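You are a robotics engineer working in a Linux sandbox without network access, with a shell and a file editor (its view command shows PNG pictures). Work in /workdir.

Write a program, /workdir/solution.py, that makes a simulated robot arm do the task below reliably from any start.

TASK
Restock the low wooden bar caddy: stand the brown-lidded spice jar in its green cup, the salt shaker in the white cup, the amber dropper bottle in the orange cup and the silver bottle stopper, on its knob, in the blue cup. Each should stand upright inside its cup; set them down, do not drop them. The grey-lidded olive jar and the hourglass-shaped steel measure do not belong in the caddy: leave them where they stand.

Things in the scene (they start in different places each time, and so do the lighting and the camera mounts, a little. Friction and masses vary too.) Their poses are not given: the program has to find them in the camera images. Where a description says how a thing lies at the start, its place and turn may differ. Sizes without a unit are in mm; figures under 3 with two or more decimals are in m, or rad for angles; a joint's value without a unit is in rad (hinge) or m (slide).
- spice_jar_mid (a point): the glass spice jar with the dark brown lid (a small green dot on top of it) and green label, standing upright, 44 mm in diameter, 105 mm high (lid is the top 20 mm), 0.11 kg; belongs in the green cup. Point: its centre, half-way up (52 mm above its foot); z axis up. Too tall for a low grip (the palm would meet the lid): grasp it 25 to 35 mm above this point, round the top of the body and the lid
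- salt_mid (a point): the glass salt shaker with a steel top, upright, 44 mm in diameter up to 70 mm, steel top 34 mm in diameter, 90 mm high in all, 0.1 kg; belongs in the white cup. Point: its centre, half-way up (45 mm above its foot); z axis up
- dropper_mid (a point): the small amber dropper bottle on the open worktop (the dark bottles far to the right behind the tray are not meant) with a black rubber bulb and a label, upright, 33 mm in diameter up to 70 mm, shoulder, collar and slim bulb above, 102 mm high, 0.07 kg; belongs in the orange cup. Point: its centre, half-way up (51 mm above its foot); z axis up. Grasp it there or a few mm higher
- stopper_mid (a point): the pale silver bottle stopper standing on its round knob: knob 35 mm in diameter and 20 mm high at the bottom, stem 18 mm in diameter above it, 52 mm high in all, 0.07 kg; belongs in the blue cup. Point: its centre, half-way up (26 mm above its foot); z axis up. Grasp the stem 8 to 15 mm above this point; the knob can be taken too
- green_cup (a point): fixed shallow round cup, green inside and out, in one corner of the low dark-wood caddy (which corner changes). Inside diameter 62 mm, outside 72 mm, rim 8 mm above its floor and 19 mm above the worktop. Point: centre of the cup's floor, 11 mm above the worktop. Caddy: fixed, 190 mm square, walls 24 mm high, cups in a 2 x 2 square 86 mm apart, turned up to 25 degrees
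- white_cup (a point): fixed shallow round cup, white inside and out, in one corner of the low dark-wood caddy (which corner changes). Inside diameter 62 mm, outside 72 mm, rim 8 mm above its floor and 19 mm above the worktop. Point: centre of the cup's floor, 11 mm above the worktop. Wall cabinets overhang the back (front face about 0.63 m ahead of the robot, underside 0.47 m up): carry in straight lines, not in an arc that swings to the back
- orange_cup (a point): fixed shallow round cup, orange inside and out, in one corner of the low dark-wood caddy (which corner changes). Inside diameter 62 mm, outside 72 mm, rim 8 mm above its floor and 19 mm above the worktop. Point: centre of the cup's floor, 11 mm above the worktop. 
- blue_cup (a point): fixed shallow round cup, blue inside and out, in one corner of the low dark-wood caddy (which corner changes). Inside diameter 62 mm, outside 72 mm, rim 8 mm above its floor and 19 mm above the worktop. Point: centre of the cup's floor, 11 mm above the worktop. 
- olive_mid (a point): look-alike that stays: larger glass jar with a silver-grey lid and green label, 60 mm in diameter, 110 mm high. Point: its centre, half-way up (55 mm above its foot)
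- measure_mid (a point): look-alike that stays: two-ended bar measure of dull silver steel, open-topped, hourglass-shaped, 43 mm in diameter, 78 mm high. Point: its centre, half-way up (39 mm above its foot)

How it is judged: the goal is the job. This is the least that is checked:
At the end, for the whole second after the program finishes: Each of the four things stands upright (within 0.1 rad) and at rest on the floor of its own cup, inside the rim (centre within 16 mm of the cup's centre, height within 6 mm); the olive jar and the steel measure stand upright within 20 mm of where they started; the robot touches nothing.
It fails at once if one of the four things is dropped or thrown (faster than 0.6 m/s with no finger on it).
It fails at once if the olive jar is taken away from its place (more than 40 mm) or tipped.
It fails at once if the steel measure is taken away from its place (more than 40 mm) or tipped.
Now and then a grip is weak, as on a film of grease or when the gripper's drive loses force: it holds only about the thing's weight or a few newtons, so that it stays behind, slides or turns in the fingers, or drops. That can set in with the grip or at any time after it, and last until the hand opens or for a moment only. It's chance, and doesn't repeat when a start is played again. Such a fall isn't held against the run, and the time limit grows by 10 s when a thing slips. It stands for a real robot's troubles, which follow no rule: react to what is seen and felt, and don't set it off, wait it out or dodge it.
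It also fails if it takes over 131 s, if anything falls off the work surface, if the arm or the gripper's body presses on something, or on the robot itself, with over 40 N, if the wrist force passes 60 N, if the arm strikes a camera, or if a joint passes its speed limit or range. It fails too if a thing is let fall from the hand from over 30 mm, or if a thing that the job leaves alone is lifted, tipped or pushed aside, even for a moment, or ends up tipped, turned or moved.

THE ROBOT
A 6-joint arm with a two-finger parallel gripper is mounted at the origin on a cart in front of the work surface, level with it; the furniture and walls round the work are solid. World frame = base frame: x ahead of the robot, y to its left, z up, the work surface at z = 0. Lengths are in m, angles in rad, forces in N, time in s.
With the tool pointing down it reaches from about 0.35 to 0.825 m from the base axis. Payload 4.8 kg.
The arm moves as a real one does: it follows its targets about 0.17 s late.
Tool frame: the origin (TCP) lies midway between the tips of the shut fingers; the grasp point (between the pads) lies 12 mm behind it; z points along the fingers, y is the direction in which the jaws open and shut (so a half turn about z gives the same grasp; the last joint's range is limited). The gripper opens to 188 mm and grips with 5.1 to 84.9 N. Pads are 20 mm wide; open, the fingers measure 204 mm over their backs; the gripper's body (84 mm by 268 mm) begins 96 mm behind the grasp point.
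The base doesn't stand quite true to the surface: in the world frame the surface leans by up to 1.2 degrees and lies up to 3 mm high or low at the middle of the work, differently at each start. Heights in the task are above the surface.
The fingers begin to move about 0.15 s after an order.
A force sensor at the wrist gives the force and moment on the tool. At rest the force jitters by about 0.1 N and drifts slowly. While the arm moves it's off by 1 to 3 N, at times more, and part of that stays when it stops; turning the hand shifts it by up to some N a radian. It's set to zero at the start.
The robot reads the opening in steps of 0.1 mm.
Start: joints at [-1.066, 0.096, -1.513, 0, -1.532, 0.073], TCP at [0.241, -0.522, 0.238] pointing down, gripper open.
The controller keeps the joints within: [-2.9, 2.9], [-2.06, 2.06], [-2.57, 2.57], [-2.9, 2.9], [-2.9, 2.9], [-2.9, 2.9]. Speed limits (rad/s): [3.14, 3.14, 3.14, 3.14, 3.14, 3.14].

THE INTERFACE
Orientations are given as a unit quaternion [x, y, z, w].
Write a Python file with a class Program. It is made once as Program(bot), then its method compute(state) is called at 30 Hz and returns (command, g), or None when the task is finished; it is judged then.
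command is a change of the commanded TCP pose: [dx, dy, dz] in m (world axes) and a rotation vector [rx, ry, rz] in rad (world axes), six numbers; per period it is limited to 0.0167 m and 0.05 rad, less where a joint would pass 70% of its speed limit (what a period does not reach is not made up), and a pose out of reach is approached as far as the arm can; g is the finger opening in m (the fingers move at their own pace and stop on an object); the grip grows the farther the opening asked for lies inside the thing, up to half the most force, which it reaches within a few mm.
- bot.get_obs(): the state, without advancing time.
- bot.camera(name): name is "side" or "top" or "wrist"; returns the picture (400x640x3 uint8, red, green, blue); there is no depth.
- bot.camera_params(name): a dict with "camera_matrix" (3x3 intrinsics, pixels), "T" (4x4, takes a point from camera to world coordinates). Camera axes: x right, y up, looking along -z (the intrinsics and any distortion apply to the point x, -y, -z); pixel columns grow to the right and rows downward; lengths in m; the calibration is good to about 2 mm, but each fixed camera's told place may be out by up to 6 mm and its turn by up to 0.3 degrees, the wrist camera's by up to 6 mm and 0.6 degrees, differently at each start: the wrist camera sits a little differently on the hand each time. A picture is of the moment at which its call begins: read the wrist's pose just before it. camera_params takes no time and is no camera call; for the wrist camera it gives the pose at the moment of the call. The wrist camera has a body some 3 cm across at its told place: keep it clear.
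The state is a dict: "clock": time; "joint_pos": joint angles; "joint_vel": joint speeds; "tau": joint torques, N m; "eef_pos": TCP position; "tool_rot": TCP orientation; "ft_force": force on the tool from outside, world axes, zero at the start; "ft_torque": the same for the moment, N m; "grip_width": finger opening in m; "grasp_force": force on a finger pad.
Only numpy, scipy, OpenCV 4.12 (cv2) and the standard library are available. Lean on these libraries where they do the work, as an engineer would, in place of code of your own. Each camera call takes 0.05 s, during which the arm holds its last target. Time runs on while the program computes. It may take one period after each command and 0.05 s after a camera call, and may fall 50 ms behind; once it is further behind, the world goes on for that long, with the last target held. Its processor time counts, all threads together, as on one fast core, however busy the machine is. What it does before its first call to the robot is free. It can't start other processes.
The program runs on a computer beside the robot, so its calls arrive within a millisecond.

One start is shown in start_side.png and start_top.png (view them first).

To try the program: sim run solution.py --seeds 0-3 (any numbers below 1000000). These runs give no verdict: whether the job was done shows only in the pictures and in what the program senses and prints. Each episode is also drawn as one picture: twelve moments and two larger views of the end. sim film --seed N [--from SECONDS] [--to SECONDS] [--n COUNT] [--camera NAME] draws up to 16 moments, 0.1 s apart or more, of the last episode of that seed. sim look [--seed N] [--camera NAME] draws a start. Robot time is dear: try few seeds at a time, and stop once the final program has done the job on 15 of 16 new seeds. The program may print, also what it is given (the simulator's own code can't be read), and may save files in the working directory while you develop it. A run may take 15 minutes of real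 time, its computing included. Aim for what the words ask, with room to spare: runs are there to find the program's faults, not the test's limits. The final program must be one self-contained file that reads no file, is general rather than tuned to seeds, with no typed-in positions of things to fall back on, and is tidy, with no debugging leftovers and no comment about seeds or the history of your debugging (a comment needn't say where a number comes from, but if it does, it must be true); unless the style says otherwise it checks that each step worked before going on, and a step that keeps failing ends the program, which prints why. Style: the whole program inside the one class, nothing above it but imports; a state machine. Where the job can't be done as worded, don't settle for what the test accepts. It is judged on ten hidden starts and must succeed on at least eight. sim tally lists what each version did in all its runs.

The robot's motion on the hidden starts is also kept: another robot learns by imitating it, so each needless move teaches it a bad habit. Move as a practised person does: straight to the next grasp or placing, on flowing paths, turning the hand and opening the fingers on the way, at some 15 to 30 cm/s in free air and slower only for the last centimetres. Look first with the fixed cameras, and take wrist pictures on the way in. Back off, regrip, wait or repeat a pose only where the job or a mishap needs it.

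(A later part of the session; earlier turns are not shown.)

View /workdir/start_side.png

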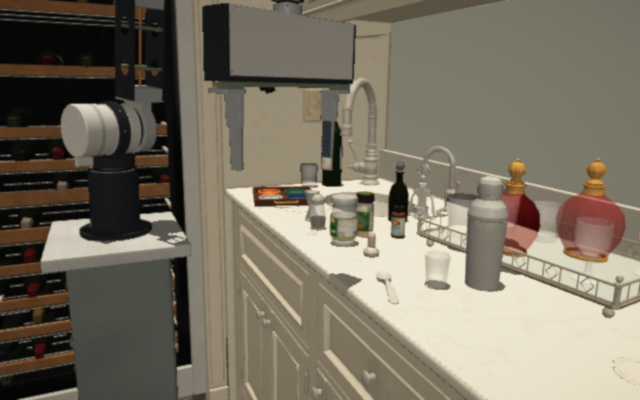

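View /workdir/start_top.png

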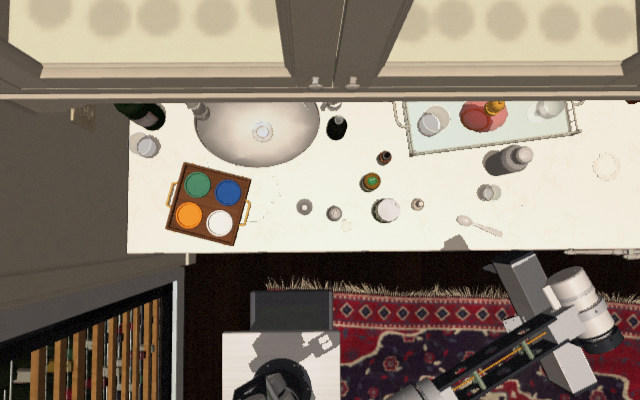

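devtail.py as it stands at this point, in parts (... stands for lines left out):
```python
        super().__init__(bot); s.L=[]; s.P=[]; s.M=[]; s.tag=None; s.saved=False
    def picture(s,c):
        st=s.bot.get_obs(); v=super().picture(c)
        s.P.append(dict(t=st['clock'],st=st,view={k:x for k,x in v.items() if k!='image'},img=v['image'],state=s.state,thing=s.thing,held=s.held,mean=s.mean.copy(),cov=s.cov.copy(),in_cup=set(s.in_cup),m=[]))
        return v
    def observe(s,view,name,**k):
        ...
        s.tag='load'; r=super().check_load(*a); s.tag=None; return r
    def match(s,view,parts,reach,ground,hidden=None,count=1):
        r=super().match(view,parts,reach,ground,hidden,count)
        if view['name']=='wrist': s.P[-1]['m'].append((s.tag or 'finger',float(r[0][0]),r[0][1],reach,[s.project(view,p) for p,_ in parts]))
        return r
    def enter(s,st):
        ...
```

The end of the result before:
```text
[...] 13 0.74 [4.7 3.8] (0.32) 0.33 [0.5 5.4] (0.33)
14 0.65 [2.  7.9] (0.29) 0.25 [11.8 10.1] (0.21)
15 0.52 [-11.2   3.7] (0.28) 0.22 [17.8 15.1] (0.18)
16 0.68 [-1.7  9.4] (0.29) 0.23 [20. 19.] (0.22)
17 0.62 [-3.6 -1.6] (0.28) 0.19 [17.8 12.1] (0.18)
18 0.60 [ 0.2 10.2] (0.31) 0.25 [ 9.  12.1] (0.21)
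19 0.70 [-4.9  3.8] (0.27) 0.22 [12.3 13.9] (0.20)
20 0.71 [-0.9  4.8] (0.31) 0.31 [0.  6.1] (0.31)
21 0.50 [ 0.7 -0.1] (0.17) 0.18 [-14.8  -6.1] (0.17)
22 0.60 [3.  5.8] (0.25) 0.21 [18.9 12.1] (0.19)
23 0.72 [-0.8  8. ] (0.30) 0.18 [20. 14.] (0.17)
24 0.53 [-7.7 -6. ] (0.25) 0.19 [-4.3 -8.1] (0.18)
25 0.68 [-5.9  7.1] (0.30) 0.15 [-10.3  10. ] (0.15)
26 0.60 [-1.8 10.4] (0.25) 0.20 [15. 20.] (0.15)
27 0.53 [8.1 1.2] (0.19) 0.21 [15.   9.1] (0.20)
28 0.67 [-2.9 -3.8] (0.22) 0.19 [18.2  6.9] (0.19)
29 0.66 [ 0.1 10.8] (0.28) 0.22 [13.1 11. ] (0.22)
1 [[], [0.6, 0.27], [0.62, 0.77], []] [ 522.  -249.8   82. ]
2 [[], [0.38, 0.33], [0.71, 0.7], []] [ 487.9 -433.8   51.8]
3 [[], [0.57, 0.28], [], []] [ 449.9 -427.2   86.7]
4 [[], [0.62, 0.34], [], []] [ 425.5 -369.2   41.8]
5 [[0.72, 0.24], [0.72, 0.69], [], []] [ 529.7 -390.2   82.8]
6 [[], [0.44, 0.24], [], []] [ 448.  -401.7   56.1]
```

```bash
cd /workdir; cp solution.py v1.py; python3 - <<'E'
from ed import *
between('    """Restocks the bar caddy.','    # thing: radius, height','''    """Restocks the bar caddy.

    Things are found by matching drawn models with the edges in the pictures. A Kalman filter
    joins the sightings into the places of the things, the lie of the worktop and the errors of
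    the camera mounts. A hand pose is [x, y, z, yaw, lean]: the grasp point, the turn about the
    vertical, and a lean about the jaws' axis that draws the wrist back from cabinets and wall.

    States: survey, then choose -> reach -> grip -> carry -> release for each thing, then withdraw.
    A slipping thing is set down and gripped anew (brake -> carry -> release -> regrip). A lost
    one is looked for (hover -> search) and, if it lies on its side, stood up before it is taken.
    If the first pictures allow two readings, a look from above decides (hover -> compare).
    """

    # thing: its cup, height of the grasp above its foot, width there
    JOBS = {
        "spice jar": ("green cup", 0.080, 0.044),
        "salt shaker": ("white cup", 0.054, 0.040),
        "dropper bottle": ("orange cup", 0.054, 0.033),
        "stopper": ("blue cup", 0.039, 0.018),
    }
''')
between('    CUPS = {','    WORKTOP, WOOD','''    CUPS = {"green cup": (61, 123, 83), "white cup": (200, 200, 200),
            "orange cup": (200, 125, 40), "blue cup": (44, 83, 154)}
    CUP_FLOOR, CUP_RIM, CUP_RADIUS, CADDY_HEIGHT = 0.011, 0.019, 0.031, 0.024
    # Looks, as stacked cones in mm: (lower z, lower radius, upper z, upper radius, colour).
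    LOOKS = {
        "spice jar": [(0, 19, 12, 22, (140, 120, 70)), (12, 22, 64, 22, (70, 95, 60)),
                      (64, 22, 85, 20.5, (156, 140, 100)), (85, 22.5, 105, 21, (35, 28, 22)),
                      (105, 21, 105, 21, (125, 85, 35)), (105, 12, 105, 12, (65, 150, 85))],
        "salt shaker": [(0, 16, 24, 19.5, (134, 128, 125)), (24, 19.5, 32, 19, (140, 134, 131)),
                        (32, 18, 66, 15, (140, 135, 132)), (66, 17, 77, 17, (125, 123, 120)),
                        (77, 17, 82, 13.5, (184, 182, 179)), (82, 12, 90, 6, (225, 225, 222))],
        "dropper bottle": [(0, 16, 56, 16, (51, 33, 25)), (56, 14.5, 64, 10.5, (101, 48, 30)),
                           (64, 12, 77, 10.5, (28, 24, 22)), (77, 10.5, 77, 10.5, (70, 66, 62)),
                           (77, 6.5, 96, 6, (16, 15, 14)), (96, 6, 102, 3, (16, 15, 14))],
        "stopper": [(0, 12, 7, 17, (132, 125, 115)), (7, 16.5, 11, 17, (160, 152, 140)),
                    (11, 16.5, 16, 14, (175, 168, 157)), (16, 13, 21, 10, (195, 187, 175)),
                    (21, 8, 46, 8.5, (150, 141, 131)), (46, 5, 52, 6, (210, 202, 190))],
        "olive jar": [(0, 27, 18, 31, (156, 156, 134)), (18, 31, 69, 32, (72, 95, 67)),
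                      (69, 30, 101, 26, (120, 120, 100)), (101, 28, 110, 28, (125, 123, 125)),
                      (110, 28.5, 110, 28.5, (229, 226, 229))],
        "measure": [(0, 19, 40, 7, (125, 125, 125)), (40, 9, 78, 20.5, (100, 100, 100)),
                    (78, 21.5, 78, 21.5, (151, 150, 148)), (42, 7, 42, 7, (176, 176, 176))],
        **{cup: [(8, 35.5, 19, 35.5, tuple(0.52 * np.array(colour))), (19, 36, 19, 36, colour)]
           for cup, colour in CUPS.items()},
    }
''')
between('    # Keep-out zones','    # ------------------------------------------------------------------ touch','''    # Keep-out zones of the fixed furnishings, as upright cylinders (x, y, radius, top): bitters
    # bottle, cocktail shaker, shot glass, decanter, tumbler, tap, wine bottle, glass, the tray's
    # near rail (two) and the robot's own column.
    KEEP_OUT = [(0.696, -0.156, 0.030, 0.165), (0.599, -0.597, 0.040, 0.205),
                (0.518, -0.567, 0.027, 0.065), (0.719, -0.531, 0.065, 0.215),
                (0.704, -0.411, 0.042, 0.120), (0.715, 0.170, 0.035, 0.370),
                (0.731, 0.350, 0.040, 0.320), (0.653, 0.364, 0.037, 0.085),
                (0.645, -0.378, 0.030, 0.050), (0.660, -0.440, 0.030, 0.050), (0, 0, 0.14, 0.35)]
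    WALL_Y, BACK_X, CABINET_X, CABINET_Z = 0.416, 0.76, 0.63, 0.46
    # Centres of the search tiles that cover the open worktop.
    TILES_X, TILES_Y = (0.41, 0.495, 0.58), np.arange(-0.475, 0.35, 0.085)

    START_TCP, START_YAW = (0.241, -0.522, 0.238), -1.139
    SHOULDER, UPPER_ARM, FOREARM, WRIST_OFFSET, HAND = 0.244, 0.386, 0.537, 0.053, 0.357
    TIP = 0.012                 # from the grasp point to the fingertips
    FULL_OPENING, PLAY = 0.188, 0.026   # PLAY: opening beyond a thing's width
    SPEED, ACCELERATION, TURN_RATE = 0.27, 0.9, 1.0
    ROOM = 0.02                 # clearance the planner aims for
    FIRM = 25                   # a grip below this force is weak
    MAX_TRIES = 5
    UP = np.array([0.0, 0.0, 1.0])

    def __init__(self, bot):
        cv2.setNumThreads(1)
        self.bot = bot
        turn = np.linspace(0, 2 * np.pi, 24, endpoint=False)
        self.ring = np.column_stack([np.cos(turn), np.sin(turn)])

        # Filter state: wrist and top camera (shift, turn), worktop (height, slopes), places.
        self.slot = {"wrist": slice(0, 6), "top": slice(6, 12), "worktop": slice(12, 15)}
        self.slot.update({n: slice(15 + 2 * i, 17 + 2 * i) for i, n in enumerate(self.LOOKS)})
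        spread = ([0.004] * 3 + [0.007, 0.007, 0.012] + [0.004] * 3 + [0.003] * 3
                  + [0.003, 0.012, 0.012] + [0.03] * (2 * len(self.LOOKS)))
        self.mean, self.cov = np.zeros(len(spread)), np.diag(np.square(spread))
        self.base = dict.fromkeys(self.LOOKS, 0.0)      # height of what each thing rests on
        self.sightings = dict.fromkeys(self.LOOKS, 0)   # by the wrist camera
        self.options = {}                               # candidate places from the survey

        self.tries = dict.fromkeys(self.JOBS, 0)
        self.done = set()           # seen standing in their cups
        self.missing = []           # to be looked for
        self.unchecked = None       # just put in its cup, not yet seen there
        self.thing = None           # the one being worked on
        self.lying = None           # its heading from foot to top, if it lies on its side
        self.holding = False
        self.spot = None            # where it is to be set down, if not in its cup
        self.slack = 0.0            # how far it may have slid down in the fingers
        self.slipping = False

        self.pose = np.r_[np.add(self.START_TCP, self.TIP * self.UP), self.START_YAW, 0.0]
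        self.sent_tcp, self.sent_rot = np.array(self.START_TCP), self.rotation(self.pose)
        self.opening = self.FULL_OPENING
        self.shutter = False
        self.history = []
        self.state, self.entered, self.now = "survey", 0.0, 0.0

    # ------------------------------------------------------------------ state machine

    def compute(self, state):
        self.obs = state
        if self.shutter:
            self.shutter = False
            self.look()
        self.dt, self.now = min(self.obs["clock"] - self.now, 0.09), self.obs["clock"]
        self.history = self.history[-19:] + [self.obs]
        getattr(self, "state_" + self.state)()
        while self.state == "choose":
            self.state_choose()
        return None if self.state == "finished" else (self.command(), self.opening)

    def enter(self, state):
        self.state, self.entered = state, self.now

    def give_up(self, reason):
        print(f"{self.now:.1f} s, giving up: {reason}")
        self.enter("finished")

    def mishap(self, what, *names):
        """Stop where the hand is, let go, and have the things named looked for."""
        print(f"{self.now:.1f} s: {what}")
        self.pose[:3] = self.hand() + 0.3 * (self.pose[:3] - self.hand()) * (not self.bumped())
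        self.opening = max(self.opening, self.grasp_opening())
        self.holding, self.lying = False, None
        self.missing += [n for n in names if n not in self.missing]
        self.done -= set(names)
        self.enter("choose")

    def state_survey(self):
        """Find the cups and the things with the fixed cameras."""
        top, side = self.picture("top"), self.picture("side")
        self.options = {n: self.candidates(top, side, n) for n in self.LOOKS}
        cups, _ = self.assign(self.CUPS)
        things, doubtful = self.assign(self.SIZES)
        if not cups or not things:
            if self.now > 3:
                self.give_up("cannot make out all the " + ("things" if cups else "cups"))
            return
        for name, xy in {**cups, **things}.items():
            self.put(name, xy, 0.03)
            self.observe(top, name, reach=3, least=0.2)
        self.see_fingers(self.picture("wrist"), self.bot.get_obs())
        if doubtful:
            self.fly_over(np.mean([things[n] for n in doubtful], axis=0), "compare")
        else:
            self.enter("choose")

    def state_choose(self):
        """Set off on what is next: a search, the next thing, or the way out."""
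        left = [n for n in self.JOBS if n not in self.done and n != self.unchecked]
        if self.missing:
            return self.fly_over(self.place(self.missing[0]), "search")
        if not left and not self.unchecked:
            print(f"{self.now:.1f} s: all four things stand in their cups")
            return self.enter("finished")
        if not left:
            self.start(self.line(np.r_[self.pose[:2], self.clear_height() + 0.025]))
            return self.enter("withdraw")
        if self.thing not in left:
            self.thing = min(itertools.permutations(left), key=self.order_cost)[0]
        self.reach(self.plan_job() if self.lying is None else self.plan_righting())

    def reach(self, route):
        self.tries[self.thing] += 1
        if self.tries[self.thing] > self.MAX_TRIES:
            return self.give_up(f"moving the {self.thing} failed {self.MAX_TRIES} times")
        if route is None or route["room"] < -0.005:
            return self.give_up(f"there is no free way to move the {self.thing}")
        shots = [t for t in route["arrive"] - np.array([1.5, 0.95, 0.5]) if t > route["leave"] + 0.5]
        shots += [route["arrive"] - 0.1] + [route["leave"] + 0.2] * bool(self.unchecked)
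        self.start(route, shots, aim=self.grasp_point)
        self.enter("reach")

    def state_reach(self):
        """Fly to the thing. The fingers go down round it only when they are set and the wrist
        camera has seen both it and the thing put down before."""
        if self.along >= self.route["leave"] + 0.2 or not self.unchecked:
            self.opening = self.grasp_opening()
        if self.unchecked and self.sightings[self.unchecked] and not self.check_placing():
            return
        ready = (self.sightings[self.thing] and not self.unchecked
                 and abs(self.obs["grip_width"] - self.grasp_opening()) < 0.02)
        ended = self.advance(halt=not ready and self.along > self.route["arrive"] - 0.25)
        if self.bumped():
            self.mishap(f"bumped into something on the way to the {self.thing}", self.thing)
        elif self.halted > 0.4 and self.unchecked:
            self.check_placing()
        elif self.halted > 0.8:
            self.mishap(f"the {self.thing} is not where it was expected", self.thing)
        elif self.halted:
            self.shutter = True
        elif ended and self.arrived():
            self.opening = 0.0
            self.enter("grip")
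        elif self.along > self.route["time"][-1] + 2:
            self.mishap(f"the hand does not get to the {self.thing}", self.thing)

    def state_grip(self):
        """Close the fingers, and check width and force before lifting."""
        widths = [o["grip_width"] for o in self.history[-3:]]
        play = 0.008 if self.lying is None else 0.02
        shut = self.now - self.entered > 0.3 and np.ptp(widths) < 0.0005
        fits = abs(widths[-1] - self.JOBS[self.thing][2]) < play and widths[-1] > 0.008
        if shut and fits and self.obs["grasp_force"] > self.FIRM:
            self.holding, self.slipping, self.grip_mark = True, False, None
            self.grip_width, self.grip_point = widths[-1], self.hand()
            self.slack = 0.0 if self.lying is None else 0.008
            self.look()
            route = self.plan_carry(self.pose, *self.end_turn)
            shots = [0.36, *np.arange(route["arrive"] - 0.15, 0.65, -0.45)]
            self.carry(route, shots if self.lying is None else ())
        elif self.now - self.entered > 0.9:
            if not fits:
                return self.mishap(f"the fingers missed the {self.thing}", self.thing)
            print(f"{self.now:.1f} s: the grip on the {self.thing} is weak")
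            self.opening = self.grasp_opening()
            self.enter("regrip")

    def carry(self, route, shots=()):
        self.schedule(route, lift=0.025, creep=0.011 + self.slack)
        self.start(route, shots, aim=self.set_point)
        self.enter("carry")

    def state_carry(self):
        """Carry the thing, watching the grip, and lower it until it is felt to stand."""
        ended = self.advance()
        if self.lost():
            return
        height = self.hand()[2] - self.set_point()[2]
        landing = self.along > self.route["arrive"]
        if landing and height < 0.008 + self.slack and (self.touched() or ended and height < -0.004):
            self.pose[2] = self.hand()[2]
            self.opening = self.grasp_opening()
            self.enter("release")
        elif self.bumped() or self.along > self.route["time"][-1] + 1:
            self.pose[:3] = self.hand() + 0.005 * self.UP
            self.set_down("met something")
        elif not self.slack and self.grip_weak():
            self.enter("brake")

    def state_brake(self):
        """Stop with a slipping thing: at once when just lifting or lowering it, else smoothly."""
        self.advance(halt=True)
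        if self.lost():
            return
        if not self.route["leave"] < self.along < self.route["arrive"]:
            self.pose[2] = self.hand()[2]
        elif self.pace > 0:
            return
        self.set_down("is slipping")

    def set_down(self, why):
        print(f"{self.now:.1f} s: the {self.thing} {why}; setting it down")
        self.tries[self.thing] += bool(self.slack)
        if self.tries[self.thing] > self.MAX_TRIES:
            return self.give_up(f"cannot set the {self.thing} down")
        self.slack = self.SIZES[self.thing][1] - self.JOBS[self.thing][1] + self.TIP
        self.carry(self.plan_set_down())

    def state_release(self):
        """Open the fingers. The pictures taken next check how the thing stands."""
        if self.obs["grip_width"] > self.grip_width + 0.006:
            stood_up, self.holding, self.lying = self.lying is not None, False, None
            in_cup = self.spot is None
            self.put(self.thing, self.hand()[:2], 0.004, self.CUP_FLOOR * in_cup)
            self.unchecked = self.thing if in_cup else None
            self.enter("choose" if in_cup or stood_up else "regrip")
        elif self.now - self.entered > 2:
            self.give_up("the fingers do not open")

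    def state_regrip(self):
        """With the fingers open round the thing: take it again if it stands where it should."""
        if self.now - self.entered < 0.35:
            return
        if self.lying is None:
            self.sightings[self.thing] = 0
            self.look()
        miss = np.linalg.norm((self.grasp_point() - self.hand())[:2])
        if self.sightings[self.thing] and miss < 0.008:
            if self.lying is None:
                self.plan_job(self.pose[3:4], self.pose[4:])
            self.reach(self.line(self.grasp_point()))
        else:
            self.mishap(f"the {self.thing} does not stand between the fingers", self.thing)

    def state_withdraw(self):
        """Lift the fingers clear of the last thing and check that it stands in its cup."""
        if self.advance():
            self.look()
            if self.sightings[self.unchecked] or self.along > self.route["time"][-1] + 0.3:
                self.check_placing()
                self.enter("choose")

    def fly_over(self, xy, then):
        """Set off for a look from high above xy, and enter the state then when there."""
        post = np.array([0.45, np.clip(xy[1], -0.4, 0.18), 0.21, 0, 0])
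        self.after_hover = then
        if np.abs(post - self.pose).max() < 0.05:
            post = self.pose
        leave = min(max(self.clear_height(), self.pose[2] + 0.04), 0.17)
        self.start(self.arch(self.pose, post, post[2], leave, post[2]))
        self.enter("hover")

    def state_hover(self):
        self.advance()
        if self.hand()[2] > 0.16:
            self.opening = self.FULL_OPENING
        if self.bumped():
            self.give_up("bumped into something on the way up for a look")
        elif self.along > self.route["time"][-1] + 0.3:
            self.enter(self.after_hover)

    def state_compare(self):
        """Let the wrist camera decide between the candidate places of the things."""
        self.obs = self.bot.get_obs()
        view = self.picture("wrist")
        for name in self.SIZES:
            self.options[name] = [(score + 2 * max(self.seek(view, name, xy, 14)[0][0] - 0.3, 0), xy)
                                  for score, xy in self.options[name]]
        for name, xy in self.assign(self.SIZES)[0].items():
            if np.linalg.norm(xy - self.place(name)) > 0.012:
                self.put(name, xy, 0.008)
        self.use(view)
        self.enter("choose")

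    def state_search(self):
        """Find a missing thing, standing or lying; two pictures must agree that it is at rest."""
        name = self.missing[0]
        first = self.find(name, self.place(name), 0.26)
        second = first and self.find(name, first["xy"], 0, first["heading"])
        if not second or np.linalg.norm(second["xy"] - first["xy"]) > 0.004:
            if self.now - self.entered > 5:
                self.give_up(f"cannot find the {name} at rest")
            return
        self.put(name, second["xy"], 0.003, second["base"])
        self.sightings[name] = 1
        self.missing.pop(0)
        if second["heading"] is not None:
            print(f"{self.now:.1f} s: the {name} lies on its side")
            self.thing, self.lying = name, second["heading"]
            return self.reach(self.plan_righting())
        if self.in_its_cup(name):
            self.done.add(name)
        self.enter("choose")

    # ------------------------------------------------------------------ checks

    def in_its_cup(self, name):
        off = np.linalg.norm(self.place(name) - self.place(self.JOBS[name][0]))
        return off < min(self.CUP_RADIUS - self.SIZES[name][0] + 0.001, 0.012)

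    def check_placing(self):
        """Tick off the thing just put in its cup if it was seen upright there."""
        name, self.unchecked = self.unchecked, None
        if self.sightings[name] and self.in_its_cup(name):
            self.done.add(name)
            return True
        self.mishap(f"the {name} is not seen standing in its cup", name)
        return False

    def grip_weak(self):
        return (self.slipping or self.obs["grasp_force"] < self.FIRM
                or abs(self.obs["grip_width"] - self.grip_width) > 0.0025)

    def lost(self):
        """Whether the fingers have shut on nothing; if so the search is begun. Things in the
        caddy that the fall may have struck are looked at again too."""
        if self.obs["grip_width"] > 0.006:
            return False
        self.put(self.thing, self.hand()[:2], 0.03)
        struck = [n for n in self.done if np.linalg.norm(self.place(n) - self.hand()[:2]) < 0.2]
        self.mishap(f"lost the {self.thing}", self.thing, *struck)
        return True

''')
sub("    # ------------------------------------------------------------------ touch\n\n","",
"< 0.002 and abs(miss[2])","< 0.0025 and abs(miss[2])",
"""return np.linalg.norm(self.force_step(), axis=1).min() > 15""","""return np.linalg.norm(self.force_step(), axis=1).min() > 15""",
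'''route = {"poses": poses, "s": s, "share": share}
        self.schedule(route)
        route["leave"], route["arrive"] = np.interp([first, last], s, route["time"])
        return route
''','''route = {"poses": poses, "s": s, "share": share, "bends": (first, last), "room": self.ROOM}
        self.schedule(route)
        return route

    def line(self, point):
        return self.arch(self.pose, np.r_[point, self.pose[3:]], point[2], point[2], point[2])
''',
'''    def schedule(self, route, creep=0.0):
        """Give a route its times; the last stretch, of length creep, is taken very slowly."""''',
'''    def schedule(self, route, lift=0.0, creep=0.0):
        """Give a route its times. Its first stretch, of length lift, is taken gently, and its
        last, of length creep, slowly enough to stop on touch."""''',
'''np.where(s[-1] - s < creep, 0.018, np.where(s[-1] - s < creep + 0.01, 0.1, self.SPEED)),''',
'''np.select([s[-1] - s < min(creep, 0.011), s[-1] - s < creep,
                       (s[-1] - s < creep + 0.01) | (s < lift)], [0.018, 0.035, 0.12], self.SPEED),''')
between('''        route["time"] = np.r_''','    def advance','''        route["time"] = np.r_[0, np.cumsum(2 * np.diff(s) / (speed[1:] + speed[:-1]))]
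        route["leave"], route["arrive"] = np.interp(route["bends"], s, route["time"])

    def start(self, route, shots=(), aim=None):
        """Set off on a route. shots are times for pictures; aim() is its end as now best known."""
        self.route, self.shots, self.aim = route, sorted(shots), aim
        self.planned_aim = aim() if aim else None
        self.along, self.pace, self.halted, self.correction = 0.0, 1.0, 0.0, np.zeros(3)

''')
between('    def grasp_point','    def order_cost','''    def grasp_opening(self):
        if self.lying is None:
            return self.JOBS[self.thing][2] + self.PLAY
        return 2 * self.SIZES[self.thing][0] + self.PLAY

    def grasp_point(self):
        radius, height = self.SIZES[self.thing]
        grasp = self.JOBS[self.thing][1]
        if self.lying is None:
            return self.point(self.thing, grasp)
        axis = np.array([np.cos(self.lying), np.sin(self.lying), 0])
        return self.point(self.thing, max(radius, 0.02)) + (grasp - height / 2) * axis

    def set_point(self):
        """Where the grasp point is when the thing stands in its cup, or on the spot chosen."""
        cup, hang, _ = self.JOBS[self.thing]
        if self.holding and self.lying is None:
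            hang = self.grip_point[2] - self.point(self.thing, 0)[2]
        floor = self.point(cup, self.CUP_FLOOR) if self.spot is None else self.above(self.spot, 0)
        return floor + hang * self.UP

    def top_of(self, name):
        radius, height = self.SIZES[name]
        return self.point(name, 2 * radius if name == self.thing and self.lying is not None else height)[2]

    def cup_distance(self, xy):
        return np.min([np.linalg.norm(xy - self.place(cup), axis=-1) for cup in self.CUPS], axis=0)

    def free_spots(self, near):
        """Places on the open worktop with room to stand the thing, nearest first."""
        spots = np.array(list(itertools.product(np.arange(0.40, 0.57, 0.04), np.arange(-0.45, 0.3, 0.04))))
        free = self.cup_distance(spots) > 0.115
        for name in set(self.SIZES) - {self.thing}:
            free &= np.linalg.norm(spots - self.place(name), axis=1) > self.SIZES[name][0] + 0.055
        return sorted(spots[free], key=lambda xy: np.linalg.norm(xy - near))

''')
sub("0.25 * blocked","0.4 * blocked")
between('    def clearance','    def crowding','''    def arm(self, poses, rot):
        """For hand poses: the wrist's centre, the forearm's direction, the wrist's bending axis,
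        and how far (rad) the joints stay from their limits and from a stretched-out wrist."""
        tool = rot[:, :, 2]
        wrist = centre = poses[:, :3] - self.HAND * tool
        for _ in range(3):
            heading = np.arctan2(centre[:, 1], centre[:, 0])
            out, up = np.hypot(centre[:, 0], centre[:, 1]), centre[:, 2] - self.SHOULDER
            span = np.hypot(out, up)
            a, b = self.UPPER_ARM, self.FOREARM
            elbow = np.arccos(np.clip((span ** 2 - a * a - b * b) / (2 * a * b), -1, 1))
            pitch = np.arctan2(out, up) + np.arctan2(a * np.sin(elbow), b + a * np.cos(elbow))
            forearm = np.column_stack([np.sin(pitch) * np.cos(heading),
                                       np.sin(pitch) * np.sin(heading), np.cos(pitch)])
            axis = np.cross(forearm, tool)
            axis /= np.linalg.norm(axis, axis=1, keepdims=True) + 1e-9
            centre = wrist + self.WRIST_OFFSET * axis
        left = np.column_stack([-np.sin(heading), np.cos(heading), 0 * heading])
        roll, bend, spin = (np.arccos(np.clip((u * v).sum(axis=1), -1, 1))
                            for u, v in ((axis, left), (forearm, tool), (axis, -rot[:, :, 1])))
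        margin = np.min([elbow - 0.4, 2.5 - elbow, 2.3 - roll, bend - 0.45, 2.2 - bend, 2.75 - spin], axis=0)
        return centre, forearm, axis, margin

    def clearance(self, poses, carrying=False, beside=None):
        """For each pose, the least distance of hand, wrist and load from the surroundings. The
        thing worked on and one standing at beside, between the fingers, do not count."""
        rot = self.rotation(poses).as_matrix()
        jaw = self.grasp_opening() / 2 + 0.003
        # The hand as balls (x, y, z, radius) about the grasp point: fingers, body, camera, bracket.
        balls = [(0, side * jaw, z, r) for side in (-1, 1)
                 for z, r in ((0.004, 0.009), (-0.025, 0.01), (-0.055, 0.014), (-0.08, 0.014))]
        balls += [(x, y, -0.108, 0.012) for x in (-0.032, 0, 0.032) for y in np.linspace(-0.124, 0.124, 9)]
        balls += [(x, y, -0.185, 0.012) for x in (-0.032, 0.032) for y in np.linspace(-0.124, 0.124, 5)]
        balls += [(0.076, -0.024, -0.191, 0.025), (-0.06, 0, -0.112, 0.018), (0, 0, -0.27, 0.04)]
        solid = slice(8, len(balls))
        if carrying:
            up, radius = rot[-1, 2], self.SIZES[self.thing][0] - 0.002
            foot = (0.002 - self.JOBS[self.thing][1] - self.slack) * up
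            rim = foot + radius * self.ring[::2] @ [(0, 1, 0), np.cross(up, (0, 1, 0))]
            balls += [(*point, 0.002) for point in rim]
        balls = np.array(balls)
        centre, forearm, axis, margin = self.arm(poses, rot)
        links = [centre - 0.05 * axis, centre + 0.04 * axis, centre - 0.12 * forearm, centre - 0.25 * forearm]
        points = np.concatenate([poses[:, None, :3] + balls[:, :3] @ rot.transpose(0, 2, 1),
                                 np.stack(links, axis=1)], axis=1)
        x, y, z = points.astype(np.float32).transpose(2, 0, 1)
        gap = np.minimum(np.minimum(self.WALL_Y - y, self.BACK_X - x),
                         np.maximum(self.CABINET_X - x, self.CABINET_Z - z))
        gap[:, solid] = np.minimum(gap[:, solid], z[:, solid] - self.CADDY_HEIGHT)
        things = [(*self.place(n), self.SIZES[n][0], self.top_of(n)) for n in self.SIZES
                  if n != self.thing and (beside is None or np.linalg.norm(self.place(n) - beside) > 0.015)]
        for px, py, radius, top in np.float32(self.KEEP_OUT + things):
            gap = np.minimum(gap, np.maximum(np.sqrt((x - px) ** 2 + (y - py) ** 2) - radius, z - top))
        return np.minimum((gap - np.r_[balls[:, 3], [0.04] * len(links)]).min(axis=1), 0.2 * margin)

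''')
sub('''room = self.clearance(route["poses"][::7], carrying)''','''moments = np.linspace(0, route["time"][-1], 50)
            samples = route["poses"][np.searchsorted(route["time"], moments)]
            room = self.clearance(samples, carrying, beside=start[:2])''')
between('    def rise','    # ------------------------------------------------------------------ estimating','''    def plan_reach(self, yaw, lean):
        leave, arrive = self.clear_height(), self.top_of(self.thing) + self.TIP + 0.005
        lowest = max(arrive + 0.04, min(leave + 0.03, 0.16))
        return self.best_arch(self.pose, np.r_[self.grasp_point(), yaw, lean], lowest, leave, arrive)

    def plan_carry(self, start, yaw, lean):
        """A route with the thing in hand; it ends a little below where the thing will stand."""
        stand = self.set_point()
        arrive = stand[2] + self.slack + self.CADDY_HEIGHT - self.CUP_FLOOR
        leave = start[2] + (0.025 if self.lying is None else 0.06)
        goal = np.r_[stand - 0.007 * self.UP, yaw, lean]
        return self.best_arch(start, goal, max(arrive, leave) + 0.028, leave, arrive, carrying=True)

    def first_free(self, plans):
        """Of plans (turn at the thing, spot, turn at the end, room at both ends), best first,
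        adopt the first with enough room on the way too, or else the roomiest; returns its reach."""
        best, adopted = None, (None, None)
        for turn, self.spot, end_turn, room in plans:
            reach = self.plan_reach(*turn)
            carry = self.plan_carry(reach["poses"][-1], *end_turn)
            reach["room"] = min(reach["room"], carry["room"])
            if best is None or reach["room"] > best["room"] + 0.002:
                best, adopted = reach, (self.spot, end_turn)
            if reach["room"] > min(room, self.ROOM) - 0.006:
                break
        self.spot, self.end_turn = adopted
        return best

    def room_above(self, point, yaws, leans):
        """Clearance, by lean and yaw, at a point and 0.1 m above it."""
        poses = np.array([[*point[:2], point[2] + lift, yaw, lean]
                          for lean in leans for yaw in yaws for lift in (0, 0.1)])
        return self.clearance(poses).reshape(len(leans), len(yaws), 2).min(axis=2)

    def plan_job(self, yaws=np.radians(np.arange(-90, 106, 15)), leans=(0.0, 0.12, 0.24)):
        """Choose the hand's lean and its yaws at the thing and at the cup; returns the reach."""
        self.spot, self.slack = None, 0.0
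        ends = np.radians(np.arange(-90, 106, 15))
        pick = self.room_above(self.grasp_point(), yaws, leans)[:, :, None]
        place = self.room_above(self.set_point(), ends, leans)[:, None, :]
        lean, yaw, end = np.meshgrid(leans, yaws, ends, indexing="ij")
        cost = (self.crowding(pick) + self.crowding(place) + 0.5 * lean + 0.12 * (abs(yaw) + abs(end))
                + 0.06 * (abs(yaw - self.pose[3]) + abs(end - yaw)))
        room = np.minimum(pick, place)
        return self.first_free(((yaw.flat[i], lean.flat[i]), None, (end.flat[i], lean.flat[i]), room.flat[i])
                               for i in np.argsort(cost, axis=None)[:6])

    def plan_righting(self):
        """Plan to grip the lying thing with the hand leaning over its top, and to stand it on a
        free spot by a quarter turn about the jaws' axis; returns the reach."""
        self.slack = 0.0
        ends, plans = np.radians(np.arange(-150, 151, 15)), []
        for sense, slant in itertools.product((1, -1), np.radians([20, 32, 45, 58])):
            yaw = (self.lying + np.pi * (sense > 0) + np.pi) % (2 * np.pi) - np.pi
            lean, end_lean = sense * slant, sense * (slant - np.pi / 2)
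            pick = self.room_above(self.grasp_point(), [yaw], [lean])[0, 0]
            for spot in self.free_spots(self.place(self.thing))[:24:3] if pick > -0.005 else ():
                stand = self.above(spot, self.JOBS[self.thing][1])
                room = np.minimum(self.room_above(stand, ends, [end_lean])[0], pick)
                cost = self.crowding(room) + 0.1 * abs(ends - yaw) + 0.05 * abs(yaw) + 0.3 * abs(end_lean)
                i = cost.argmin()
                plans.append((cost[i] + np.linalg.norm(spot - self.place(self.thing)),
                              ((yaw, lean), spot, (ends[i], end_lean), room[i])))
        return self.first_free(plan for _, plan in sorted(plans, key=lambda p: p[0])[:20])

    def plan_set_down(self):
        """The shortest free way down for a slipping thing: into its cup, onto the worktop
        right below, or onto a free spot."""
        here = self.pose[:2].copy()
        spots = [None] + self.free_spots(here)[:4]
        if self.cup_distance(here) > 0.095 or np.linalg.norm(here - self.grip_point[:2]) < 0.005:
            spots.append(here)
        plans = []
        for self.spot in spots:
            stand = self.set_point()
            way = np.linalg.norm(stand[:2] - here)
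            goal = np.r_[stand - 0.007 * self.UP, self.end_turn if self.spot is None else self.pose[3:]]
            arrive = stand[2] + self.slack + self.CADDY_HEIGHT
            if way < 0.005:
                route = self.arch(self.pose, goal, self.pose[2], self.pose[2], self.pose[2])
                route["room"] = self.clearance(route["poses"][::3], carrying=True).min()
            else:
                route = self.best_arch(self.pose, goal, max(self.pose[2], arrive + 0.01),
                                       self.pose[2], arrive, carrying=True)
            cost = route["s"][-1] + 0.2 * self.crowding(route["room"]) - 0.08 * (self.spot is None)
            plans.append((cost, self.spot, route))
        _, self.spot, route = min(plans, key=lambda p: p[0])
        return route

''')
sub('''    def put(self, name, xy, doubt):
        """Start the estimate of a thing's place afresh."""
''','''    def put(self, name, xy, doubt, base=0.0):
        """Start the estimate of a thing's place afresh."""
        self.base[name], self.sightings[name] = base, 0
''',"height + self.CUP_FLOOR * (name in self.in_cup))","self.base[name] + height)",
"least=0.4):","least=0.38):",
'''(1.2 if view["name"] == "wrist" else 0.5) ** 2''','''(1.2 if view["name"] == "wrist" and slots[-1] in self.SIZES else 0.7) ** 2''')
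between('    def observe','    # ------------------------------------------------------------------ seeing','''    def observe(self, view, name, **options):
        height = 0.7 * self.SIZES[name][1] if name in self.SIZES else self.CUP_RIM
        return self.sight(view, self.model(name), lambda: self.point(name, height),
                          (view["name"], "worktop", name), self.ground(name, self.base[name]), **options)

    def see_fingers(self, view, obs):
        """Tell the wrist camera's error from where the fingertips appear."""
        rot, tcp = Rotation.from_quat(obs["tool_rot"]), obs["eef_pos"]
        roots = np.zeros(view["image"].shape[:2], np.uint8)
        roots[int(self.project(view, tcp + rot.apply([0, 0, -0.052]))[1]):] = 1
        for side in (-1, 1):
            pad = tcp + rot.apply([0.005, side * obs["grip_width"] / 2, -0.018])
            self.sight(view, self.finger(side, obs)[:2], lambda: pad, ("wrist",), self.WORKTOP,
                       roots, least=0.47)

    def look(self):
        self.obs = self.bot.get_obs()
        self.use(self.picture("wrist"))

    def use(self, view):
        """Use a wrist picture on the fingers or the load, and on the things most worth it."""
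        if not self.holding and abs(self.obs["grip_width"] - self.opening) < 0.001:
            self.see_fingers(view, self.obs)
        names, layers = self.layers(view)
        if self.holding and self.lying is None:
            self.check_load(view, np.uint8(layers > len(names)))
        filled = [self.JOBS[n][0] for n in self.JOBS if self.base[n]]
        moving = self.thing if self.holding or self.lying is not None else None
        area = np.bincount(layers[::4, ::4].ravel(), minlength=len(names) + 1)
        in_view = [n for i, n in enumerate(names, 1) if area[i] > 25 and n != moving and n not in filled]
        wanted = (self.unchecked, self.JOBS[self.thing][0] if self.holding else self.thing)
        for name in sorted(in_view, key=lambda n: (n not in wanted, self.sightings[n]))[:4]:
            hidden = np.uint8(layers > names.index(name) + 1)
            least = 0.3 if name == self.unchecked else 0.38
            self.sightings[name] += self.observe(view, name, hidden=hidden, least=least)
        self.obs = self.bot.get_obs()

    def layers(self, view):
        """The things from back to front, and a map of which of them (from 1 up) each pixel of a
        wrist picture should show. The hand has the highest number."""
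        def nearness(name):
            in_hand = self.holding and name == self.thing
            return 1 if in_hand else -np.linalg.norm(self.place(name) - view["T"][:2, 3])

        names = list(self.CUPS) + sorted(set(self.SIZES) - set(self.missing), key=nearness)
        body = list(itertools.product((-0.02, 0.022), (-0.134, 0.134), (-0.123, -0.15)))
        body = self.obs["eef_pos"] + Rotation.from_quat(self.obs["tool_rot"]).apply(body)
        hand = self.finger(-1, self.obs) + self.finger(1, self.obs) + [(body, None)]
        layers = np.zeros(view["image"].shape[:2], np.uint8)
        for number, parts in enumerate([self.model(n) for n in names] + [hand], 1):
            self.paint(layers, [(self.project(view, points), number) for points, _ in parts])
        return names, layers

    def check_load(self, view, hidden):
        """Set self.slipping if the thing has slid or turned in the fingers since it was gripped."""
        parts = self.model(self.thing)
        score, shift = self.match(view, parts, 12, self.WORKTOP, hidden)[0]
        if self.grip_mark is None:
            self.grip_mark = shift if score > 0.3 and np.abs(shift).max() < 7 else np.zeros(2)
        elif np.linalg.norm(shift - self.grip_mark) > 3.5:
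            fits = [self.match(view, [(p - slide * self.UP, c) for p, c in parts], 4, self.WORKTOP, hidden)
                    for slide in (0, 0.012, 0.024, 0.036)]
            still, *slid = (fit[0][0] for fit in fits)
            self.slipping = max(*slid, score) > max(still + 0.08, 0.3)

''')
between('    def ground','    @staticmethod\n    def paint','''    def ground(self, name, base):
        """The colour against which a thing is seen."""
        if name in self.CUPS or base == self.CUP_RIM:
            return self.WOOD
        return self.CUPS[self.JOBS[name][0]] if base else self.WORKTOP

    def solid(self, name, foot, axis):
        """A thing's model: convex parts, each as (points, colour)."""
        across = np.cross(axis, (0.06, 0.08, 0.05))
        across /= np.linalg.norm(across)
        ring = self.ring @ [across, np.cross(axis, across)]
        return [(foot + 0.001 * np.vstack([z0 * axis + r0 * ring, z1 * axis + r1 * ring]), colour)
                for z0, r0, z1, r1, colour in self.LOOKS[name]]

    def posed(self, name, xy, base, heading=None):
        """A thing's model standing at xy or, given a heading, lying with its middle there."""
        if heading is None:
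            return self.solid(name, self.above(xy, base), np.r_[-self.mean[13:15], 1])
        radius, height = self.SIZES[name]
        axis = np.array([np.cos(heading), np.sin(heading), 0])
        parts = self.solid(name, self.above(xy, base + radius) - height / 2 * axis, axis)
        return [part for part, cone in zip(parts, self.LOOKS[name]) if cone[2] > cone[0]]

    def model(self, name):
        """A thing's model where it is believed to be."""
        if name == self.thing and self.holding and self.lying is None:
            return self.solid(name, self.hand() - self.grip_point + self.point(name, 0), self.UP)
        return self.posed(name, self.place(name), self.base[name], self.lying if name == self.thing else None)

    def finger(self, side, obs):
        rot, jaw = Rotation.from_quat(obs["tool_rot"]), 500 * obs["grip_width"]
        blocks = [([(x, side * (jaw + y), z) for half, inner, outer, z in ends
                    for x in (-half, half) for y in (inner, outer)], colour) for *ends, colour in self.FINGER]
        return [(obs["eef_pos"] + 0.001 * rot.apply(corners), colour) for corners, colour in blocks]

''')
between('        fits = []\n','    @staticmethod\n    def peak','''        peaks = np.argwhere(scores == cv2.dilate(scores, np.ones((7, 7))))
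        peaks = peaks[np.argsort(-scores[tuple(peaks.T)])[:count]]
        return [(float(scores[j, i]), self.peak(scores, i, j) - reach) for j, i in peaks]

''')
between('    def seek',None,'''    def seek(self, view, name, xy, reach, count=1, base=0.0, heading=None, hidden=None):
        """The best fits of a thing near xy, as (score, place)."""
        height = self.SIZES[name][0] if heading is not None else 0.0007 * self.LOOKS[name][-2][2]
        mark = self.above(xy, base + height)
        pixel = self.project(view, mark)
        fits = self.match(view, self.posed(name, xy, base, heading), reach, self.ground(name, base),
                          hidden, count)
        return [(score, xy + (self.unproject(view, pixel + shift, mark[2]) - mark)[:2])
                for score, shift in fits]

    def candidates(self, top, side, name):
        """The likeliest places of a thing, as (score, xy). The side view can only speak for a
        place, since things often hide each other there."""
        rows = self.TILES_Y[6:] if name in self.CUPS else self.TILES_Y[:7]
        rough = [fit for xy in itertools.product(self.TILES_X, rows)
                 for fit in self.seek(top, name, np.array(xy), 17, count=3)]
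        found = []
        for _, xy in sorted(rough, key=lambda c: -c[0])[:10]:
            score, xy = self.seek(top, name, xy, 3)[0]
            if score > 0.2 and all(np.linalg.norm(xy - other) > 0.015 for _, other in found):
                if name in self.SIZES:
                    score += 0.7 * max(self.seek(side, name, xy, 7)[0][0] - 0.3, 0)
                found.append((score, xy))
        return sorted(found, key=lambda c: -c[0])[:4]

    def assign(self, names):
        """The best choice of one candidate place for each thing such that no two overlap, and
        the things that a nearly as good choice puts elsewhere."""
        choices = [(sum(score for score, _ in choice), [xy for _, xy in choice])
                   for choice in itertools.product(*(self.options[n] for n in names))]
        apart = (c for c in sorted(choices, key=lambda c: -c[0])
                 if all(np.linalg.norm(a - b) > 0.055 for a, b in itertools.combinations(c[1], 2)))
        (score, places), (rival_score, rival) = next(apart, (0, [])), next(apart, (0, []))
        doubtful = [n for n, a, b in zip(names, places, rival) if a is not b and rival_score > score - 0.12]
        return dict(zip(names, places)), doubtful

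    def find(self, name, near, radius, heading=None):
        """Take a wrist picture and search it for a thing within radius of near, standing or lying
        any way; with no radius, only as heading says. Returns its pose, or None."""
        self.obs = self.bot.get_obs()
        view = self.picture("wrist")
        hidden = np.uint8(self.layers(view)[1] > len(self.CUPS))

        def fit(view, hidden, xy, heading, reach):
            in_caddy = self.cup_distance(xy) < 0.05
            base = in_caddy * (self.CUP_FLOOR if heading is None else self.CUP_RIM)
            score, xy = self.seek(view, name, xy, reach, 1, base, heading, hidden)[0]
            return {"score": score, "xy": xy, "heading": heading, "base": base}

        def refine(guess):
            for step in (0.12, 0.05):
                turns = [None] if guess["heading"] is None else guess["heading"] + np.array([-step, 0, step])
                guess = max((fit(view, hidden, guess["xy"], h, 8) for h in turns), key=lambda f: f["score"])
            return guess

        best = refine(fit(view, hidden, near, heading, 24))
        if radius and best["score"] < 0.55:
            matrix = view["camera_matrix"] * 0.4
            matrix[:2, 2] -= 0.3
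            matrix[2, 2] = 1
            image, shut = (cv2.resize(a, None, fx=0.4, fy=0.4, interpolation=cv2.INTER_AREA)
                           for a in (view["image"], hidden))
            small = dict(view, camera_matrix=matrix, image=image)
            tiles = [np.array(xy) for xy in itertools.product(self.TILES_X, self.TILES_Y)
                     if abs(xy[1] - near[1]) < radius]
            rough = {h: [fit(small, shut, xy, h, 16) for xy in tiles]
                     for h in [None, *np.radians(np.arange(0, 360, 20))]}
            standing, lying = rough.pop(None), sum(rough.values(), [])
            guesses = [f for group, count in ((standing, 3), (lying, 8))
                       for f in sorted(group, key=lambda f: -f["score"])[:count]]
            best = max([best, *map(refine, guesses)], key=lambda f: f["score"])
        return best if best["score"] > 0.3 else None
''')
sub("0.0007 * self.LOOKS[name][-2][2]","0.0007 * max(c[2] for c in self.LOOKS[name])")
E
sed -i 's/held=s.held/held=s.thing if s.holding else None/; s/in_cup=set(s.in_cup)/base=dict(s.base),lying=s.lying/; s/slide=getattr(s,.slide.,0),//' devtail.py
sed -i "s/if view\['name'\]=='wrist': s.P/if view['name']=='wrist' and s.state!='search': s.P/" devtail.py
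cat > t5.py <<'E'
from t6 import *
def one(s):
    d=load(s);p=solution.Program(Bot(d));t=time.process_time()
    p.compute(d['st']);line=f'{s} {p.state} %.2f '%(time.process_time()-t);p.thing=None;p.tries=dict.fromkeys(p.JOBS,0)
    bad=[n for n in p.SIZES if (s,n) in lab and np.linalg.norm(p.place(n)-lab[s,n])>.012];line+=str(bad)
    for k in range(4):
        t=time.process_time();p.state_choose();t=time.process_time()-t
        if p.state=='finished': line+='FAIL';break
        r=p.route;p.pose=r['poses'][-1].copy();c=p.plan_carry(p.pose,*p.end_turn)
        line+='| %s y%d,%d l%.2f r%d z%d %dms'%(p.thing[:4],np.degrees(p.pose[3]).round(),np.degrees(p.end_turn[0]).round(),p.pose[4],r['room']*1000,1000*(c['poses'][:,2].max()-p.JOBS[p.thing][1]),t*1000)
        p.pose=c['poses'][-1].copy();p.pose[2]+=.007;p.put(p.thing,p.pose[:2],.003,.011);p.done.add(p.thing)
    return line
with Pool(4) as P: print('\n'.join(P.map(one,range(60))))
E
python3 t5.py
```

```text
0 reach 0.73 []| stop y-15,0 l0.12 r25 z133 10ms| drop y0,0 l0.00 r22 z113 7ms| spic y0,0 l0.00 r23 z113 7ms| salt y0,15 l0.00 r16 z153 9ms
1 reach 0.73 []| spic y0,60 l0.12 r16 z113 8ms| stop y0,0 l0.00 r22 z52 4ms| drop y0,0 l0.00 r21 z52 4ms| salt y0,45 l0.00 r18 z93 6ms
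2 hover 0.68 []| salt y15,45 l0.00 r16 z133 10ms| drop y0,0 l0.00 r21 z53 4ms| spic y0,0 l0.00 r16 z53 3ms| stop y0,0 l0.12 r18 z153 9ms
3 reach 0.71 []| spic y0,0 l0.00 r23 z133 9ms| stop y0,0 l0.12 r18 z153 9ms| drop y0,0 l0.00 r17 z53 4ms| salt y0,0 l0.00 r19 z153 8ms
4 reach 0.74 []| stop y0,0 l0.00 r22 z132 10ms| spic y0,0 l0.00 r22 z132 8ms| drop y0,0 l0.12 r18 z132 8ms| salt y0,0 l0.00 r17 z132 9ms
5 reach 0.73 []| spic y-30,0 l0.12 r24 z133 9ms| stop y0,60 l0.12 r13 z133 38ms| drop y30,45 l0.12 r20 z53 4ms| salt y0,0 l0.00 r21 z53 3ms
6 reach 0.71 []| drop y0,0 l0.00 r26 z113 8ms| salt y0,0 l0.00 r18 z53 4ms| stop y0,0 l0.00 r22 z133 8ms| spic y0,0 l0.00 r12 z133 8ms
7 reach 0.71 []| spic y0,0 l0.00 r22 z132 9ms| salt y0,0 l0.12 r17 z52 4ms| stop y0,0 l0.12 r22 z52 3ms| drop y0,0 l0.24 r17 z132 8ms
8 reach 0.76 []| stop y0,60 l0.12 r22 z133 10ms| spic y30,45 l0.00 r24 z53 4ms| drop y0,0 l0.00 r18 z113 7ms| salt y0,0 l0.00 r15 z133 8ms
9 reach 0.72 []| drop y0,0 l0.00 r22 z132 10ms| stop y0,0 l0.00 r21 z152 9ms| spic y0,0 l0.12 r19 z52 5ms| salt y0,-30 l0.12 r20 z52 4ms
10 reach 0.76 []| drop y0,15 l0.00 r22 z132 10ms| spic y0,0 l0.00 r20 z52 4ms| stop y0,0 l0.00 r19 z52 4ms| salt y0,0 l0.00 r20 z92 6ms
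11 reach 0.76 []| stop y0,0 l0.00 r23 z133 10ms| salt y0,0 l0.00 r26 z53 4ms| drop y0,0 l0.00 r20 z113 7ms| spic y-45,0 l0.00 r16 z93 6ms
12 reach 0.72 []| spic y-15,-45 l0.00 r19 z113 8ms| drop y0,0 l0.00 r18 z52 4ms| salt y0,0 l0.12 r15 z53 4ms| stop y0,0 l0.00 r23 z53 4ms
13 reach 0.72 []| drop y-15,0 l0.00 r17 z112 9ms| stop y0,0 l0.00 r25 z53 4ms| salt y0,0 l0.00 r21 z132 8ms| spic y-30,0 l0.00 r13 z132 8ms
14 reach 0.72 []| drop y0,0 l0.00 r23 z133 9ms| salt y0,0 l0.00 r41 z53 4ms| spic y0,0 l0.00 r20 z52 3ms| stop y0,0 l0.12 r20 z52 3ms
15 reach 0.72 []| salt y-45,-45 l0.00 r17 z133 9ms| drop y0,60 l0.12 r17 z52 4ms| spic y0,0 l0.00 r16 z133 9ms| stop y0,0 l0.00 r22 z52 3ms
16 reach 0.71 []| salt y-15,0 l0.12 r17 z133 10ms| spic y0,0 l0.00 r16 z132 8ms| drop y0,0 l0.00 r16 z52 4ms| stop y0,0 l0.00 r23 z53 3ms
17 reach 0.73 []| spic y-15,0 l0.00 r21 z113 8ms| drop y0,0 l0.12 r22 z53 4ms| stop y0,0 l0.00 r17 z113 7ms| salt y0,15 l0.00 r19 z153 9ms
18 reach 0.74 []| salt y-15,0 l0.00 r23 z132 9ms| spic y0,0 l0.00 r26 z52 4ms| stop y0,0 l0.24 r18 z53 4ms| drop y45,0 l0.00 r18 z152 8ms
19 reach 0.72 []| salt y0,60 l0.12 r22 z132 9ms| spic y0,0 l0.12 r22 z52 4ms| drop y-30,0 l0.12 r18 z112 7ms| stop y0,0 l0.00 r22 z52 4ms
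20 reach 0.73 []| stop y0,75 l0.12 r17 z133 10ms| drop y15,75 l0.12 r22 z53 4ms| spic y0,0 l0.00 r14 z93 6ms| salt y30,0 l0.12 r18 z53 4ms
21 reach 0.71 []| salt y0,0 l0.24 r20 z133 9ms| stop y0,0 l0.00 r16 z52 4ms| drop y0,0 l0.00 r16 z133 8ms| spic y0,45 l0.24 r18 z133 8ms
22 reach 0.72 []| salt y0,0 l0.00 r16 z133 9ms| stop y0,0 l0.00 r28 z52 4ms| spic y30,30 l0.00 r18 z52 4ms| drop y0,0 l0.00 r24 z93 5ms
23 reach 0.71 []| spic y-15,60 l0.12 r23 z113 8ms| stop y0,0 l0.00 r23 z52 4ms| salt y30,15 l0.00 r17 z53 3ms| drop y0,0 l0.00 r18 z133 8ms
24 reach 0.72 []| salt y0,0 l0.00 r20 z133 9ms| drop y0,0 l0.00 r18 z52 4ms| spic y0,0 l0.00 r12 z52 14ms| stop y0,0 l0.24 r14 z132 8ms
25 reach 0.73 []| drop y0,0 l0.00 r22 z132 10ms| stop y0,0 l0.00 r23 z53 4ms| spic y0,0 l0.12 r21 z52 4ms| salt y0,0 l0.00 r19 z53 3ms
26 reach 0.74 []| salt y0,0 l0.00 r27 z132 9ms| spic y-15,0 l0.00 r19 z52 4ms| stop y-30,0 l0.00 r17 z152 10ms| drop y0,0 l0.00 r18 z52 4ms
27 reach 0.71 []| drop y0,0 l0.12 r23 z133 9ms| salt y0,0 l0.00 r21 z152 9ms| stop y0,0 l0.00 r19 z133 8ms| spic y0,0 l0.00 r13 z132 7ms
28 reach 0.77 []| stop y0,0 l0.00 r23 z133 10ms| salt y0,0 l0.00 r23 z133 9ms| drop y-15,-15 l0.24 r18 z133 9ms| spic y-15,0 l0.00 r13 z133 8ms
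29 reach 0.79 []| salt y-30,0 l0.00 r17 z132 10ms| spic y0,45 l0.00 r17 z53 4ms| drop y15,15 l0.00 r17 z53 4ms| stop y0,0 l0.00 r22 z132 8ms
30 reach 0.80 []| spic y0,0 l0.00 r23 z132 10ms| salt y0,0 l0.00 r26 z52 4ms| drop y0,0 l0.00 r17 z52 4ms| stop y0,0 l0.00 r22 z152 9ms
31 reach 0.76 []| drop y0,15 l0.00 r23 z133 10ms| spic y-15,0 l0.12 r17 z53 4ms| salt y0,0 l0.00 r21 z53 4ms| stop y0,0 l0.24 r19 z53 4ms
32 reach 0.74 []| salt y-15,0 l0.24 r0 z93 28ms| stop y-30,0 l0.00 r18 z153 11ms| drop y0,0 l0.00 r17 z133 8ms| spic y0,0 l0.00 r17 z132 8ms
33 reach 0.74 []| spic y-60,-45 l0.00 r23 z92 7ms| stop y0,0 l0.00 r23 z52 4ms| drop y0,0 l0.00 r18 z52 4ms| salt y0,0 l0.00 r21 z52 4ms
34 reach 0.71 []| stop y-15,0 l0.24 r23 z133 9ms| drop y0,0 l0.00 r16 z52 4ms| spic y0,0 l0.00 r16 z52 4ms| salt y0,0 l0.00 r21 z53 3ms
35 reach 0.72 []| salt y-30,0 l0.00 r23 z133 10ms| stop y0,0 l0.00 r23 z133 8ms| spic y0,0 l0.00 r26 z52 4ms| drop y0,0 l0.00 r16 z133 8ms
36 reach 0.73 []| drop y0,0 l0.00 r20 z112 8ms| salt y0,0 l0.00 r21 z52 4ms| stop y0,0 l0.24 r14 z92 6ms| spic y0,0 l0.00 r22 z112 6ms
37 reach 0.73 []| salt y0,0 l0.00 r21 z132 9ms| stop y0,0 l0.00 r19 z53 4ms| drop y0,0 l0.00 r25 z53 4ms| spic y0,0 l0.00 r17 z52 3ms
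38 reach 0.73 []| salt y0,0 l0.00 r27 z132 9ms| drop y15,0 l0.00 r15 z53 4ms| stop y-15,0 l0.00 r18 z52 4ms| spic y0,0 l0.00 r19 z132 7ms
39 reach 0.73 []| salt y0,0 l0.00 r21 z132 9ms| stop y0,0 l0.24 r12 z53 4ms| spic y0,0 l0.00 r23 z53 4ms| drop y0,0 l0.00 r18 z133 8ms
40 reach 0.69 []| drop y0,0 l0.00 r27 z132 9ms| spic y0,0 l0.00 r22 z113 7ms| salt y0,0 l0.00 r23 z53 4ms| stop y0,0 l0.12 r18 z152 9ms
41 reach 0.72 []| drop y0,0 l0.00 r16 z52 8ms| spic y0,0 l0.24 r17 z52 5ms| stop y0,0 l0.00 r22 z132 8ms| salt y0,0 l0.12 r16 z132 8ms
42 reach 0.73 []| stop y0,0 l0.00 r21 z132 9ms| drop y0,0 l0.00 r26 z52 4ms| salt y0,0 l0.24 r23 z52 4ms| spic y0,0 l0.00 r18 z52 3ms
43 reach 0.73 []| salt y0,0 l0.00 r31 z132 10ms| spic y0,0 l0.24 r17 z133 8ms| stop y0,0 l0.00 r24 z52 4ms| drop y0,0 l0.00 r27 z52 4ms
44 reach 0.76 []| drop y-30,0 l0.12 r19 z132 10ms| spic y0,0 l0.00 r51 z52 4ms| salt y0,0 l0.00 r16 z112 7ms| stop y0,0 l0.00 r19 z132 8ms
45 hover 0.78 []| spic y0,0 l0.00 r21 z53 6ms| stop y0,15 l0.24 r19 z53 6ms| salt y0,0 l0.00 r16 z53 4ms| drop y0,0 l0.12 r11 z53 4ms
46 reach 0.77 []| drop y0,0 l0.00 r28 z112 8ms| stop y0,0 l0.00 r22 z52 4ms| spic y-15,0 l0.12 r21 z132 8ms| salt y30,0 l0.00 r14 z132 8ms
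47 reach 0.80 []| salt y0,30 l0.12 r17 z52 6ms| spic y0,60 l0.12 r16 z52 4ms| stop y0,0 l0.00 r23 z52 4ms| drop y0,0 l0.24 r21 z52 4ms
48 reach 0.76 []| salt y-30,0 l0.00 r17 z132 11ms| drop y0,0 l0.00 r17 z53 4ms| stop y0,0 l0.24 r25 z53 4ms| spic y0,0 l0.00 r21 z112 7ms
49 reach 0.72 []| stop y0,0 l0.00 r23 z113 8ms| salt y0,0 l0.00 r21 z133 8ms| spic y0,0 l0.00 r17 z53 4ms| drop y30,0 l0.12 r21 z93 6ms
50 reach 0.73 []| drop y-15,-45 l0.00 r23 z132 9ms| spic y0,0 l0.00 r21 z52 4ms| stop y0,0 l0.00 r23 z52 4ms| salt y0,0 l0.00 r18 z52 3ms
51 reach 0.74 []| drop y0,0 l0.00 r20 z113 8ms| spic y0,0 l0.24 r19 z53 4ms| stop y0,0 l0.00 r23 z53 3ms| salt y0,0 l0.00 r15 z53 3ms
52 reach 0.77 []| salt y0,45 l0.12 r18 z52 6ms| spic y0,0 l0.00 r18 z52 4ms| stop y0,0 l0.12 r16 z53 8ms| drop y0,0 l0.12 r19 z53 4ms
53 reach 0.74 []| stop y0,0 l0.00 r24 z52 5ms| spic y0,0 l0.00 r22 z52 4ms| salt y30,0 l0.00 r19 z52 4ms| drop y0,0 l0.00 r17 z132 8ms
54 reach 0.72 []| spic y0,0 l0.00 r31 z133 9ms| drop y0,0 l0.00 r17 z53 4ms| salt y0,0 l0.00 r13 z53 14ms| stop y0,0 l0.00 r17 z53 7ms
55 reach 0.74 []| spic y-15,0 l0.24 r17 z132 9ms| stop y30,0 l0.12 r17 z152 10ms| drop y0,0 l0.00 r25 z52 4ms| salt y0,15 l0.00 r21 z152 9ms
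56 hover 0.71 []| stop y0,0 l0.00 r23 z133 10ms| drop y0,0 l0.12 r34 z52 4ms| spic y0,0 l0.00 r18 z133 8ms| salt y0,0 l0.00 r20 z53 4ms
57 reach 0.71 []| stop y0,0 l0.00 r19 z132 10ms| spic y0,0 l0.00 r26 z52 4ms| drop y0,0 l0.00 r25 z52 3ms| salt y15,15 l0.12 r16 z52 3ms
58 reach 0.71 []| salt y0,0 l0.00 r17 z113 8ms| stop y0,0 l0.00 r31 z53 4ms| spic y0,0 l0.00 r21 z53 4ms| drop y0,-15 l0.24 r20 z153 9ms
59 reach 0.70 []| drop y0,0 l0.00 r23 z133 9ms| stop y0,0 l0.00 r16 z113 8ms| salt y0,0 l0.00 r19 z53 3ms| spic y0,15 l0.12 r18 z133 7ms
```

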